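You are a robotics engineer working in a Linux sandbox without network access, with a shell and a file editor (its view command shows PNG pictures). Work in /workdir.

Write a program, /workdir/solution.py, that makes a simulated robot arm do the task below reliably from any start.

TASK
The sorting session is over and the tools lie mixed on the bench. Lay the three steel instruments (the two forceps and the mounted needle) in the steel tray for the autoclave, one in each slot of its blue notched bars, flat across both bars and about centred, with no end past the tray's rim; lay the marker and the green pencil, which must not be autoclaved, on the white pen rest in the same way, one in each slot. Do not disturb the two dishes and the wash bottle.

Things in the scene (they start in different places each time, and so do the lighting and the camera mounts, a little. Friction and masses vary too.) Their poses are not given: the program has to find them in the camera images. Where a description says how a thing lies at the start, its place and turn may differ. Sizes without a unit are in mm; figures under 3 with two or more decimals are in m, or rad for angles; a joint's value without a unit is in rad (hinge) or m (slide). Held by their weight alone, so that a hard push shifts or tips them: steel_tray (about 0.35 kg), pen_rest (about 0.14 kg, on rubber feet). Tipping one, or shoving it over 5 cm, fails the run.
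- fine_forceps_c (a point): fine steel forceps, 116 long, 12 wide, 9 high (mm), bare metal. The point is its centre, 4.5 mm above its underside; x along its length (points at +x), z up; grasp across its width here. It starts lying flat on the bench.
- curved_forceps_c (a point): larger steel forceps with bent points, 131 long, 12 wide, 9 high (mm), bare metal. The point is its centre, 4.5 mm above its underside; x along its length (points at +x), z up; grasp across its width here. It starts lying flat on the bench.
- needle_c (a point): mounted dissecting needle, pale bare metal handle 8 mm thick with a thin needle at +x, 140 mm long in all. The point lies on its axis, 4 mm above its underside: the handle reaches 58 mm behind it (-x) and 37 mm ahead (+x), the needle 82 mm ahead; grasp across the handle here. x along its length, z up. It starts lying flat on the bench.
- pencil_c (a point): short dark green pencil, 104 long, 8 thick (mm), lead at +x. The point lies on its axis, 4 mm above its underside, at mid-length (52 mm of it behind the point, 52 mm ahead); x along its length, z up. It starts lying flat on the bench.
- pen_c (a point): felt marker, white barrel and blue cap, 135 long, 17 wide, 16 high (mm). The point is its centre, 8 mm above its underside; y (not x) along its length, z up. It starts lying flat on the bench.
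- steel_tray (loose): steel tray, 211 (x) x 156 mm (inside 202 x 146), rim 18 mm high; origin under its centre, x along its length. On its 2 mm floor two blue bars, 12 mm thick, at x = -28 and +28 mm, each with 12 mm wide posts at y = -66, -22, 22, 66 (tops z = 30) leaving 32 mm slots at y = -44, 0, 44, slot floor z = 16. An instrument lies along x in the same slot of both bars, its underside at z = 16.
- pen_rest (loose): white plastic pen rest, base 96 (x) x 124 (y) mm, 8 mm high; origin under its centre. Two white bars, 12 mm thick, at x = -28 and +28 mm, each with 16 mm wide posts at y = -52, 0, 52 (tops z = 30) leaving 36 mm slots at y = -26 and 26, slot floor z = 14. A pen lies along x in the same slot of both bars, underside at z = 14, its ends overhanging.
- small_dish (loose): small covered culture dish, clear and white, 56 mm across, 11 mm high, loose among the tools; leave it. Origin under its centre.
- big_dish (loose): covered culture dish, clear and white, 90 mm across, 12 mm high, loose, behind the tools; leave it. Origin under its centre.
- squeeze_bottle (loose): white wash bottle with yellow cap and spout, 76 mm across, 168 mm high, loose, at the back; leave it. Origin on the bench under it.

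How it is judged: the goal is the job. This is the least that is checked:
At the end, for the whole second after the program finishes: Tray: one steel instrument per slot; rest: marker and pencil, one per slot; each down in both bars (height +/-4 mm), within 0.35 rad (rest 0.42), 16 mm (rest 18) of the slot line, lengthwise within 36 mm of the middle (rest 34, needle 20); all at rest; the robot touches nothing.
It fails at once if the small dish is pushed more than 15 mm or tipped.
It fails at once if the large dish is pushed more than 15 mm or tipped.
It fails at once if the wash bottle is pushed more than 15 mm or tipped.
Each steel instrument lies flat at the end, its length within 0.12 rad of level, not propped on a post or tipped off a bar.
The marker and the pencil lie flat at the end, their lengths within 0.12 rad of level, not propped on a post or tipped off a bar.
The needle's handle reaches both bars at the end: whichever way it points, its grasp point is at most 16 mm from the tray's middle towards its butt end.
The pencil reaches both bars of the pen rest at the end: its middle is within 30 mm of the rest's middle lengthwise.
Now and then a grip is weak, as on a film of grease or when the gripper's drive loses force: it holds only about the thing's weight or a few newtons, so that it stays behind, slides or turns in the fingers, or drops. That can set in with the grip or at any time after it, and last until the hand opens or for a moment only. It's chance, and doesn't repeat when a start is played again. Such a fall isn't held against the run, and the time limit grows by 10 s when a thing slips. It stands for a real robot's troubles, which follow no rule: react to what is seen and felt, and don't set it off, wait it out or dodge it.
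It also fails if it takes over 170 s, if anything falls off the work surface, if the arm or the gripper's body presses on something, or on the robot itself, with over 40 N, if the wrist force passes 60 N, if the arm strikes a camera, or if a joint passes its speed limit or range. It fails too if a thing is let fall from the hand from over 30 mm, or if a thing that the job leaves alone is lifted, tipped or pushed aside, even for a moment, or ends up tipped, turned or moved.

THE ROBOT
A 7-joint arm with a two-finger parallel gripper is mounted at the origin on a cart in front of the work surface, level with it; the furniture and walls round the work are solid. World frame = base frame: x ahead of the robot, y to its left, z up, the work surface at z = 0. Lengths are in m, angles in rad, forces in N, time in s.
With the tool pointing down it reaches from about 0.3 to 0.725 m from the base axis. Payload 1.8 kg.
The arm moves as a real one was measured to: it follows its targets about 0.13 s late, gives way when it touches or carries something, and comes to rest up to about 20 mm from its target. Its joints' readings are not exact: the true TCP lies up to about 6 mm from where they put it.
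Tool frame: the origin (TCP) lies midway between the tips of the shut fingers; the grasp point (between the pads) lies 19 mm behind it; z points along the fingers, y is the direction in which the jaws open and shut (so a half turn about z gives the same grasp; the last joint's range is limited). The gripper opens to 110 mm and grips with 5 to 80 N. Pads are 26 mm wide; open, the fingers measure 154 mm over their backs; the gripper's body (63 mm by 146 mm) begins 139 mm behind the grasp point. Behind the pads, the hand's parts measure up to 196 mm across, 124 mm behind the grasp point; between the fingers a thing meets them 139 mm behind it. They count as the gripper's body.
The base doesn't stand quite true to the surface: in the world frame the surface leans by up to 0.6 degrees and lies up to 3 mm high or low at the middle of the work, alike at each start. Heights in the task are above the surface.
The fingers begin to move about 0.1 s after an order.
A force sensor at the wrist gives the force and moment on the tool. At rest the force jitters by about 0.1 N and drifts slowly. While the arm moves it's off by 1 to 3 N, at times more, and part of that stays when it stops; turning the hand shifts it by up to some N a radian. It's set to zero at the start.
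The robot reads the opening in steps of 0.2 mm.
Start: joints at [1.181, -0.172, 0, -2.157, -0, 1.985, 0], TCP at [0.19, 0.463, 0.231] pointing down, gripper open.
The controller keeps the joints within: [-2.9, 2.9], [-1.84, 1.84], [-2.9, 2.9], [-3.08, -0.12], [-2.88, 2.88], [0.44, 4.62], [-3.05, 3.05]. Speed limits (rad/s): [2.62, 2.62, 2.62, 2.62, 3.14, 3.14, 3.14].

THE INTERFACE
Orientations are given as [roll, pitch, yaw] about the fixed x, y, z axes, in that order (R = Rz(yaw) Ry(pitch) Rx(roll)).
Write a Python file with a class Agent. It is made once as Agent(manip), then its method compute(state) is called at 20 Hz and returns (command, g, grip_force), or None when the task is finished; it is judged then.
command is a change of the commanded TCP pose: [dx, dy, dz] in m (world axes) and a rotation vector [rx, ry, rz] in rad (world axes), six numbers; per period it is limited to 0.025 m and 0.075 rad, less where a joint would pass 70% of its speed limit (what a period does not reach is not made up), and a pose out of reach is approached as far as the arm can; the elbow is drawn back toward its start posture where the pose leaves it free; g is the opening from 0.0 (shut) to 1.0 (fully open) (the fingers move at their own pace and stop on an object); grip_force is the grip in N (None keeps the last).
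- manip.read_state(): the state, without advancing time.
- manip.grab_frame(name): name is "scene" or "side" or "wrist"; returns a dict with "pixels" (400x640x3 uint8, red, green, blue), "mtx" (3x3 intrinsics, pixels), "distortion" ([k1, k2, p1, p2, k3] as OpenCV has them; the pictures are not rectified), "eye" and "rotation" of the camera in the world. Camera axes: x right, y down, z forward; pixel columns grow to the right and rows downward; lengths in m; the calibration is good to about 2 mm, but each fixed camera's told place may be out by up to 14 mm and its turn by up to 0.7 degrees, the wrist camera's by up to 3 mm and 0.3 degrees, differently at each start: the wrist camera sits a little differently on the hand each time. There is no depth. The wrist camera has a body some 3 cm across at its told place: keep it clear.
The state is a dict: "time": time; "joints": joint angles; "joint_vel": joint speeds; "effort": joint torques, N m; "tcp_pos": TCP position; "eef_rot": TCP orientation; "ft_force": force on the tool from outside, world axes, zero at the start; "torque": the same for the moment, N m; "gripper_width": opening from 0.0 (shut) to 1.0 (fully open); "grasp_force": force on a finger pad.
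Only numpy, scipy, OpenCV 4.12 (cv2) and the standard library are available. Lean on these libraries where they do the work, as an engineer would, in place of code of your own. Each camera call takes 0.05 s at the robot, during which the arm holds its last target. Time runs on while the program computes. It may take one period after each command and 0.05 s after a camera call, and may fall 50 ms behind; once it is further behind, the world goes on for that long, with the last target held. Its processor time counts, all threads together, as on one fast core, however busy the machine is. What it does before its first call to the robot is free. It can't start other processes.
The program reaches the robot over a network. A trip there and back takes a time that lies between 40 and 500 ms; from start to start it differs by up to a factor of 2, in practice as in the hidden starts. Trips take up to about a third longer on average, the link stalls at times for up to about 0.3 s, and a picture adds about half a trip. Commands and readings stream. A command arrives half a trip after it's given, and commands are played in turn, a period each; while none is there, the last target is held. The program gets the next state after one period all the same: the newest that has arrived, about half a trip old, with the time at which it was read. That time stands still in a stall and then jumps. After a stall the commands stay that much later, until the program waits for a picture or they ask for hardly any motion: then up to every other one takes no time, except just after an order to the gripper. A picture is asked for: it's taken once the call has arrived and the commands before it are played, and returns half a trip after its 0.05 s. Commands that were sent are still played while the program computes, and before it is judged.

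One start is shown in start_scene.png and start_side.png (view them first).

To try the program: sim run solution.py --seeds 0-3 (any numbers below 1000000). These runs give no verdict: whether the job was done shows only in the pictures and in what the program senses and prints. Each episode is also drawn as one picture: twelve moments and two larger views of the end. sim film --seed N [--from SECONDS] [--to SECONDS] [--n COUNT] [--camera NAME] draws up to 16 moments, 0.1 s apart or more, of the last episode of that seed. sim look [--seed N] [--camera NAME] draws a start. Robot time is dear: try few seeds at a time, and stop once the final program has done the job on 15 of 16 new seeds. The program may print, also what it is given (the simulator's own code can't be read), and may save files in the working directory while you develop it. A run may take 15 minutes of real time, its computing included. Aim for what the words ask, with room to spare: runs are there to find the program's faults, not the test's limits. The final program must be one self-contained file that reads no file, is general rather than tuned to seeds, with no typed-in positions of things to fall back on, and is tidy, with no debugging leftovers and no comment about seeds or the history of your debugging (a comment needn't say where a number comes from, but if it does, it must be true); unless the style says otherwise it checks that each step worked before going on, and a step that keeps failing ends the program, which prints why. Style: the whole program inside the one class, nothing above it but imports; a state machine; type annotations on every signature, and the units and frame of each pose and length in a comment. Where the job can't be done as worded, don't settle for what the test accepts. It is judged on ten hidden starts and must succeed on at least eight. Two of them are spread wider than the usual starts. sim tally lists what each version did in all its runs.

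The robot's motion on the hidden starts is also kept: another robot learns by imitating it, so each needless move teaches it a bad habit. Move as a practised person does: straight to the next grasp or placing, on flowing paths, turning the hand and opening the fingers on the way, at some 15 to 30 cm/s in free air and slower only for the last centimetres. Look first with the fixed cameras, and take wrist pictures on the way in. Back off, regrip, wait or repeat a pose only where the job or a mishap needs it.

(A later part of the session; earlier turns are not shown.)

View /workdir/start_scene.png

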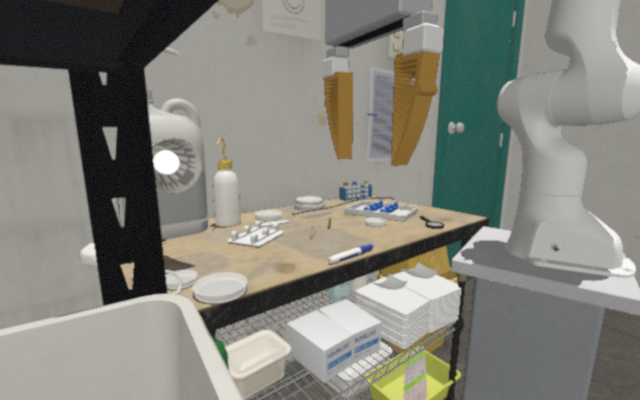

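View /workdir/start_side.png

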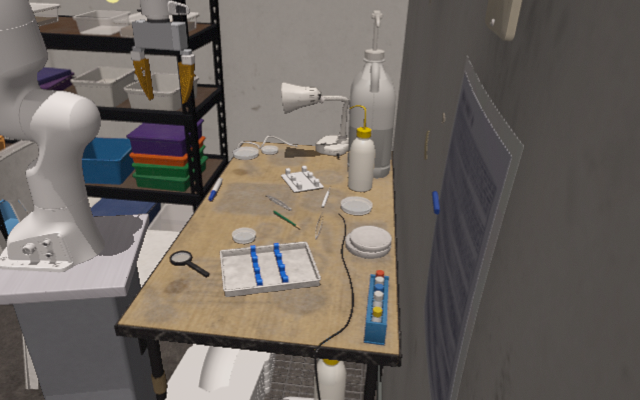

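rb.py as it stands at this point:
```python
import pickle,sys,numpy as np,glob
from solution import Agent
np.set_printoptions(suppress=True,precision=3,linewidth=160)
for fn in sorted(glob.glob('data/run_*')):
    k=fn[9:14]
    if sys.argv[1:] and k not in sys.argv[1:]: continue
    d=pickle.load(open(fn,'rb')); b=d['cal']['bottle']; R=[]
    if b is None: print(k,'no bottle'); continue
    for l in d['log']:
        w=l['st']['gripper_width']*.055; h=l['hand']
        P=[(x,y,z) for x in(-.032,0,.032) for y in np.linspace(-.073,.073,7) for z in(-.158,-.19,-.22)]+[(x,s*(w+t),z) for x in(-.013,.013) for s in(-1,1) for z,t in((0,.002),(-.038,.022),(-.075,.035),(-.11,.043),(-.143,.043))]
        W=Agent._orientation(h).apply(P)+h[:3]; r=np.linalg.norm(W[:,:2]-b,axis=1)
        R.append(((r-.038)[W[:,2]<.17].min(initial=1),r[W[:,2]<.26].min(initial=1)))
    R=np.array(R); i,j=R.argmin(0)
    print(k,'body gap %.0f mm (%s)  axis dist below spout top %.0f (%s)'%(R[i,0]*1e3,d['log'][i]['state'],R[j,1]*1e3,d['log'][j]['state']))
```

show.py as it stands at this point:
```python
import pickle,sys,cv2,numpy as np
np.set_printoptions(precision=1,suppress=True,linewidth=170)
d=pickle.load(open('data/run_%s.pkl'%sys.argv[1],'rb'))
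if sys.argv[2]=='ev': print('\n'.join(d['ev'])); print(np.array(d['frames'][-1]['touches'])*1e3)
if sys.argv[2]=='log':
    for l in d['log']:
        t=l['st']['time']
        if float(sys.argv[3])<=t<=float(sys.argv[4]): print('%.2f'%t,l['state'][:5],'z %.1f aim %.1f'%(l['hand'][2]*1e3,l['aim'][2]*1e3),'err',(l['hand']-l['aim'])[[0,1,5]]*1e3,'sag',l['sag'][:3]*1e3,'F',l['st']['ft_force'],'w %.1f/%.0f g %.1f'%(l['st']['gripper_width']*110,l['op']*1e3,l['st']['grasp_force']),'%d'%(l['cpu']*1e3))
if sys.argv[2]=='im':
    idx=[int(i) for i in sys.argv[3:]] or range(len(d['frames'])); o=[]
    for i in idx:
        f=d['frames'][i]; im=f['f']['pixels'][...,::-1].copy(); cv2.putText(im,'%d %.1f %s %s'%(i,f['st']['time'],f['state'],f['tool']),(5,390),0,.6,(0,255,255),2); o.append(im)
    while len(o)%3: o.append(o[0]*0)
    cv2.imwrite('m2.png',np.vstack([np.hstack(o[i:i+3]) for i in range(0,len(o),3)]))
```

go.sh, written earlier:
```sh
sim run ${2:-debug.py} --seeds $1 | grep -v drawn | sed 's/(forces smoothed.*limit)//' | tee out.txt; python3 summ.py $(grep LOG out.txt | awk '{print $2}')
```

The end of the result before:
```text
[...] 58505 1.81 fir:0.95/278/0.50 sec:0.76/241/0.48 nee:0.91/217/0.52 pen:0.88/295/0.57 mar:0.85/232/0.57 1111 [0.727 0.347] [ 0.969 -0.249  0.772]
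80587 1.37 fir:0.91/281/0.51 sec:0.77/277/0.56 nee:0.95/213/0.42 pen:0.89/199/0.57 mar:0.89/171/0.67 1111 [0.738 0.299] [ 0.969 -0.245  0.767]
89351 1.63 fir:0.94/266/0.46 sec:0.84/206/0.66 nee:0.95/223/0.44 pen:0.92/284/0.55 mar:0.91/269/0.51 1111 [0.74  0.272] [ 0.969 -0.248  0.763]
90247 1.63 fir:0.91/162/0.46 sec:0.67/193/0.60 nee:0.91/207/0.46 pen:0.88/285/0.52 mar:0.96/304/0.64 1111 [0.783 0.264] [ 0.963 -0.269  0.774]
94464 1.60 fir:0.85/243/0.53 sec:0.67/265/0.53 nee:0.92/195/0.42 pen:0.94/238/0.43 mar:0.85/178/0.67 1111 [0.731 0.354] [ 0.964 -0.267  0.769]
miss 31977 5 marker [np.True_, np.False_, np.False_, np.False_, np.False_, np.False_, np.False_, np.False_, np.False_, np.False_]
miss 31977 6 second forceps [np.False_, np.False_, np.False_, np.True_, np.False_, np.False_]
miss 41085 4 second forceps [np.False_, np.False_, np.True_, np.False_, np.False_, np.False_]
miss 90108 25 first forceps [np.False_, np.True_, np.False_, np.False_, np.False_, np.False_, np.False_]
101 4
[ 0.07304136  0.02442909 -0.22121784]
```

```bash
cd /workdir && timeout 1500 sh go.sh 103,214,230,234; sim tally | tail -2; python3 rb.py $(grep LOG out.txt | awk '{print $2}')
```

View /workdir/m.png

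```text
seed 103: ran (40.32 s, 1.56 s of it while the program computed)
  peaks : {'wrist_N': 11.12, 'joint_speed': 0.43}
  printed:
    All five tools lie in their slots.
    LOG 37337
seed 214: ran (41.03 s, 1.54 s of it while the program computed)
  peaks : {'wrist_N': 12.09, 'joint_speed': 0.37}
  printed:
    All five tools lie in their slots.
    LOG 94959
seed 230: ran (38.54 s, 1.32 s of it while the program computed)
  peaks : {'wrist_N': 10.84, 'joint_speed': 0.42}
  printed:
    All five tools lie in their slots.
    LOG 17203
seed 234: ran (40.83 s, 1.29 s of it while the program computed)
  peaks : {'wrist_N': 9.59, 'joint_speed': 0.55}
  printed:
    All five tools lie in their slots.
    LOG 92345
4 run
== 37337
sec:0.26! sec:0.79 tra:0.96 pen:0.96 res:0.95 sma:0.95 mar:0.95 big:0.97 res:0.90 fir:0.87 nee:0.98 tra:0.95
3.3[-2.3 -1.3] -0.2[2.7 0.4] 0.3[-1. 3.8] 1.5[0.9 0.2] -0.3[ 3. -2.7] 0.7[-0.1 -0.6] -0.1[ 1.2 -2.8] -0.2[ 0.3 -0.4] -0.5[-0.2 3.8] 0.4[-2.7 -2.3]
== 94959
nee:0.93 nee:0.98 tra:0.93 pen:0.97 sma:0.97 res:0.96 mar:0.97 fir:0.84 res:0.86 fir:0.87 sec:0.87 tra:0.93
3.9[-3.2 -1.5] 1.4[-0. 4.3] lean=0.25 -1.3[-0.3 -2.9] 0.6[ 2.4 -1. ] -0.2[0.7 2.8] 1.0[-0.9 -1.1] -1.0[1.1 1.2] -0.6[ 1.8 -3.5] -0.6[-1.8 -2. ] -0.3[-1.1 0.4]
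== 17203
mar:0.93 sec:0.90 res:0.97 res:0.95 fir:0.85 sma:0.97 tra:0.96 sec:0.86 nee:0.96 tra:0.95 pen:0.98 res:0.90
3.3[-1.3 -2.3] 1.1[1.4 2.5] -0.7[ 0.9 -0.1] -0.4[-1.9 0.1] -0.8[ 2.1 -0.1] -0.6[ 0.5 -1. ] -0.1[0.3 2.8] -2.4[ 1.7 -0.9] -0.6[-3.1 0.4] 1.0[ 0.6 -0.9]
== 92345
mar:0.94 sma:0.94 res:0.99 sec:0.82 tra:0.95 pen:0.96 nee:0.98 fir:0.86 tra:0.95 pen:0.95 res:0.95
3.5[ 1.7 -5.5] 0.3[-0.7 1.2] -0.8[1.2 2.6] -0.3[ 1.3 -2.7] 1.7[2.7 6.4] lean=0.15 1.7[ 1.1 -2.7] -2.5[-1.9 2.3] -1.7[ 0.8 -0.8] -1.4[-2.6 -1.4] 0.6[-2. 1.1]
version 12, debug.py: 4 runs, on seeds 103,214,230,234; peak wrist force 12 N, highest fall 0 mm, largest shift of a thing to be left alone 0 mm
The program as it stands hasn't run.
17203 body gap 33 mm (CARRY)  axis dist below spout top 63 (CARRY)
37337 body gap 72 mm (CARRY)  axis dist below spout top 110 (GRASP)
92345 body gap 19 mm (GRASP)  axis dist below spout top 39 (CARRY)
94959 body gap 163 mm (APPROACH)  axis dist below spout top 183 (APPROACH)
```

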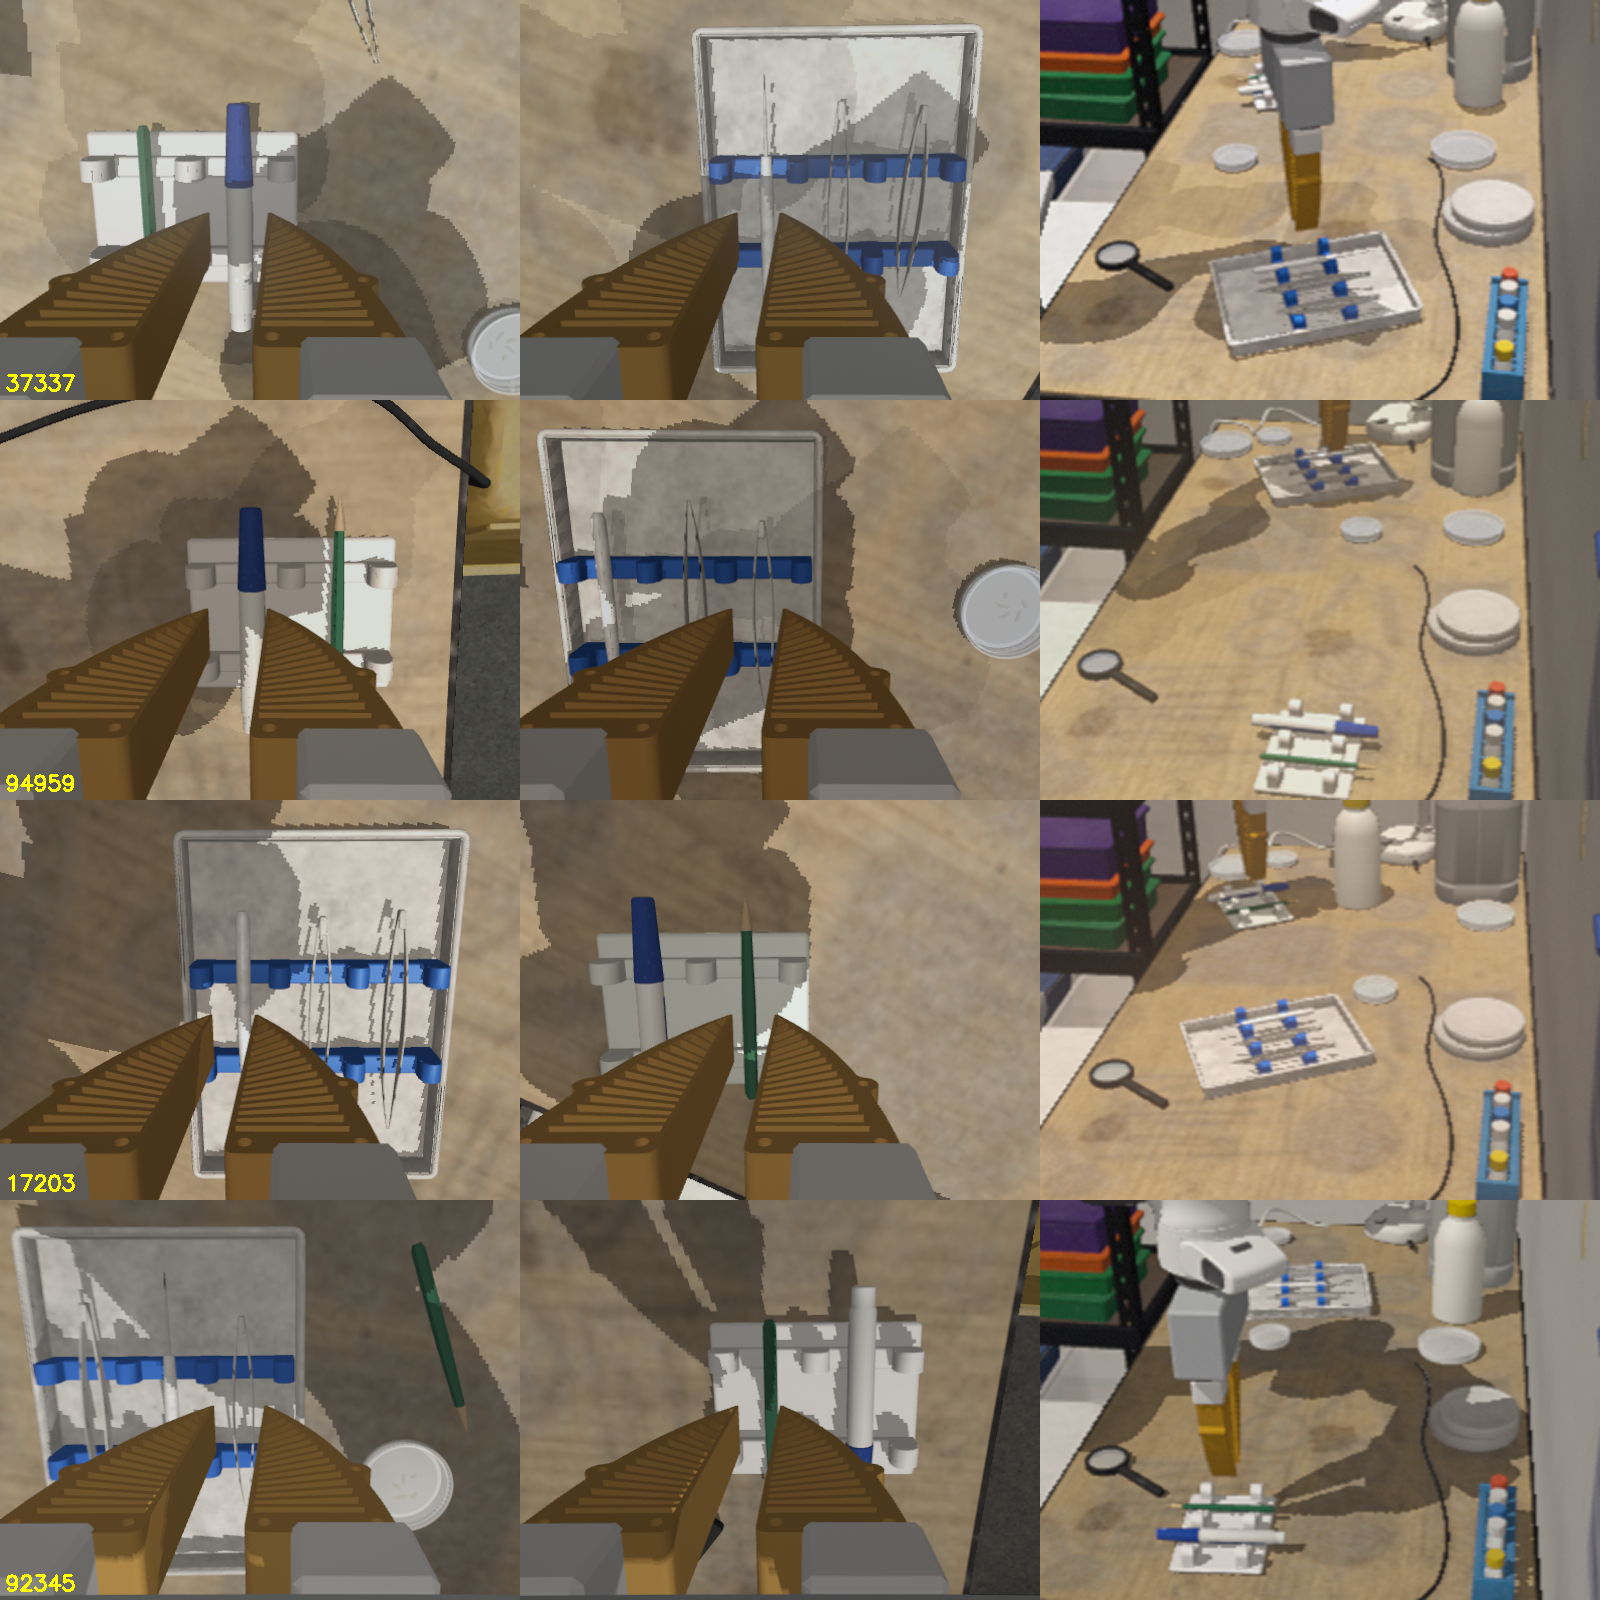

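```bash
cd /workdir && python3 show.py 37337 ev | head -8; python3 show.py 37337 im 2 3; cp m2.png a.png; timeout 900 sh go.sh 14 drop.py;  python3 -c "
import cv2,numpy as np
a,b=cv2.imread('m.png'),cv2.imread('a.png'); b=np.pad(b,((0,0),(0,700),(0,0)))[:400,:1600]; cv2.imwrite('m.png',np.vstack([a,b]))"
```

View /workdir/m.png

```text
0.00 APPROACH second forceps hand=[0.19  0.462 0.231 1.181] w=109.9
3.67   refit f2 second forceps ex0 ok0 sc0.26 sight1.00 d=[0. 0. 0.] 65ms
4.16   refit f3 second forceps ex0 ok1 sc0.79 sight0.89 d=[  16.5  -53.1 3070.7] 90ms
4.16 GRASP second forceps hand=[0.45  0.158 0.071 1.261] w=65.0
5.33   lower high=3.3 miss=[-2.3 -1.3] lean=0.00
5.92 CARRY second forceps hand=[0.467 0.112 0.003 1.172] w=9.5
8.22   refit f4 tray ex0 ok1 sc0.96 sight0.56 d=[-0.  15.4 -6.5] 37ms
8.22 PLACE second forceps hand=[ 0.487 -0.241  0.076  0.177] w=9.5
seed 14: ran (35.22 s, 4.98 s of it while the program computed)
  peaks : {'wrist_N': 11.17, 'joint_speed': 0.7}
  printed:
      [harness drop] second forceps 0.03
    8.3 s: the second forceps slipped out; looking for it.
    10.9 s: the second forceps lies well in a slot.
      [harness drop] first forceps 0.05
    17.5 s: the first forceps slipped out; looking for it.
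    Stopping: the tray is not where it was seen.
    LOG 56891
1 run
== 56891
sec:0.74 pen:0.98 tra:0.95 fir:0.95 tra:0.94 tra:0.94 fir:0.86 tra:0.94 tra:0.93 tra:0.30! tra:0.35! tra:0.38! tra:0.26! tra:0.25! tra:0.26! tra:0.26! tra:0.25! tra:0.25! tra:0.27! tra:0.27!
3.1[-0.4 4.8] 51.4[ 3. -2.9] -0.8[-0. 1.3] 51.2[-4.6 -3.4] -0.1[-0.2 -2.7]
```

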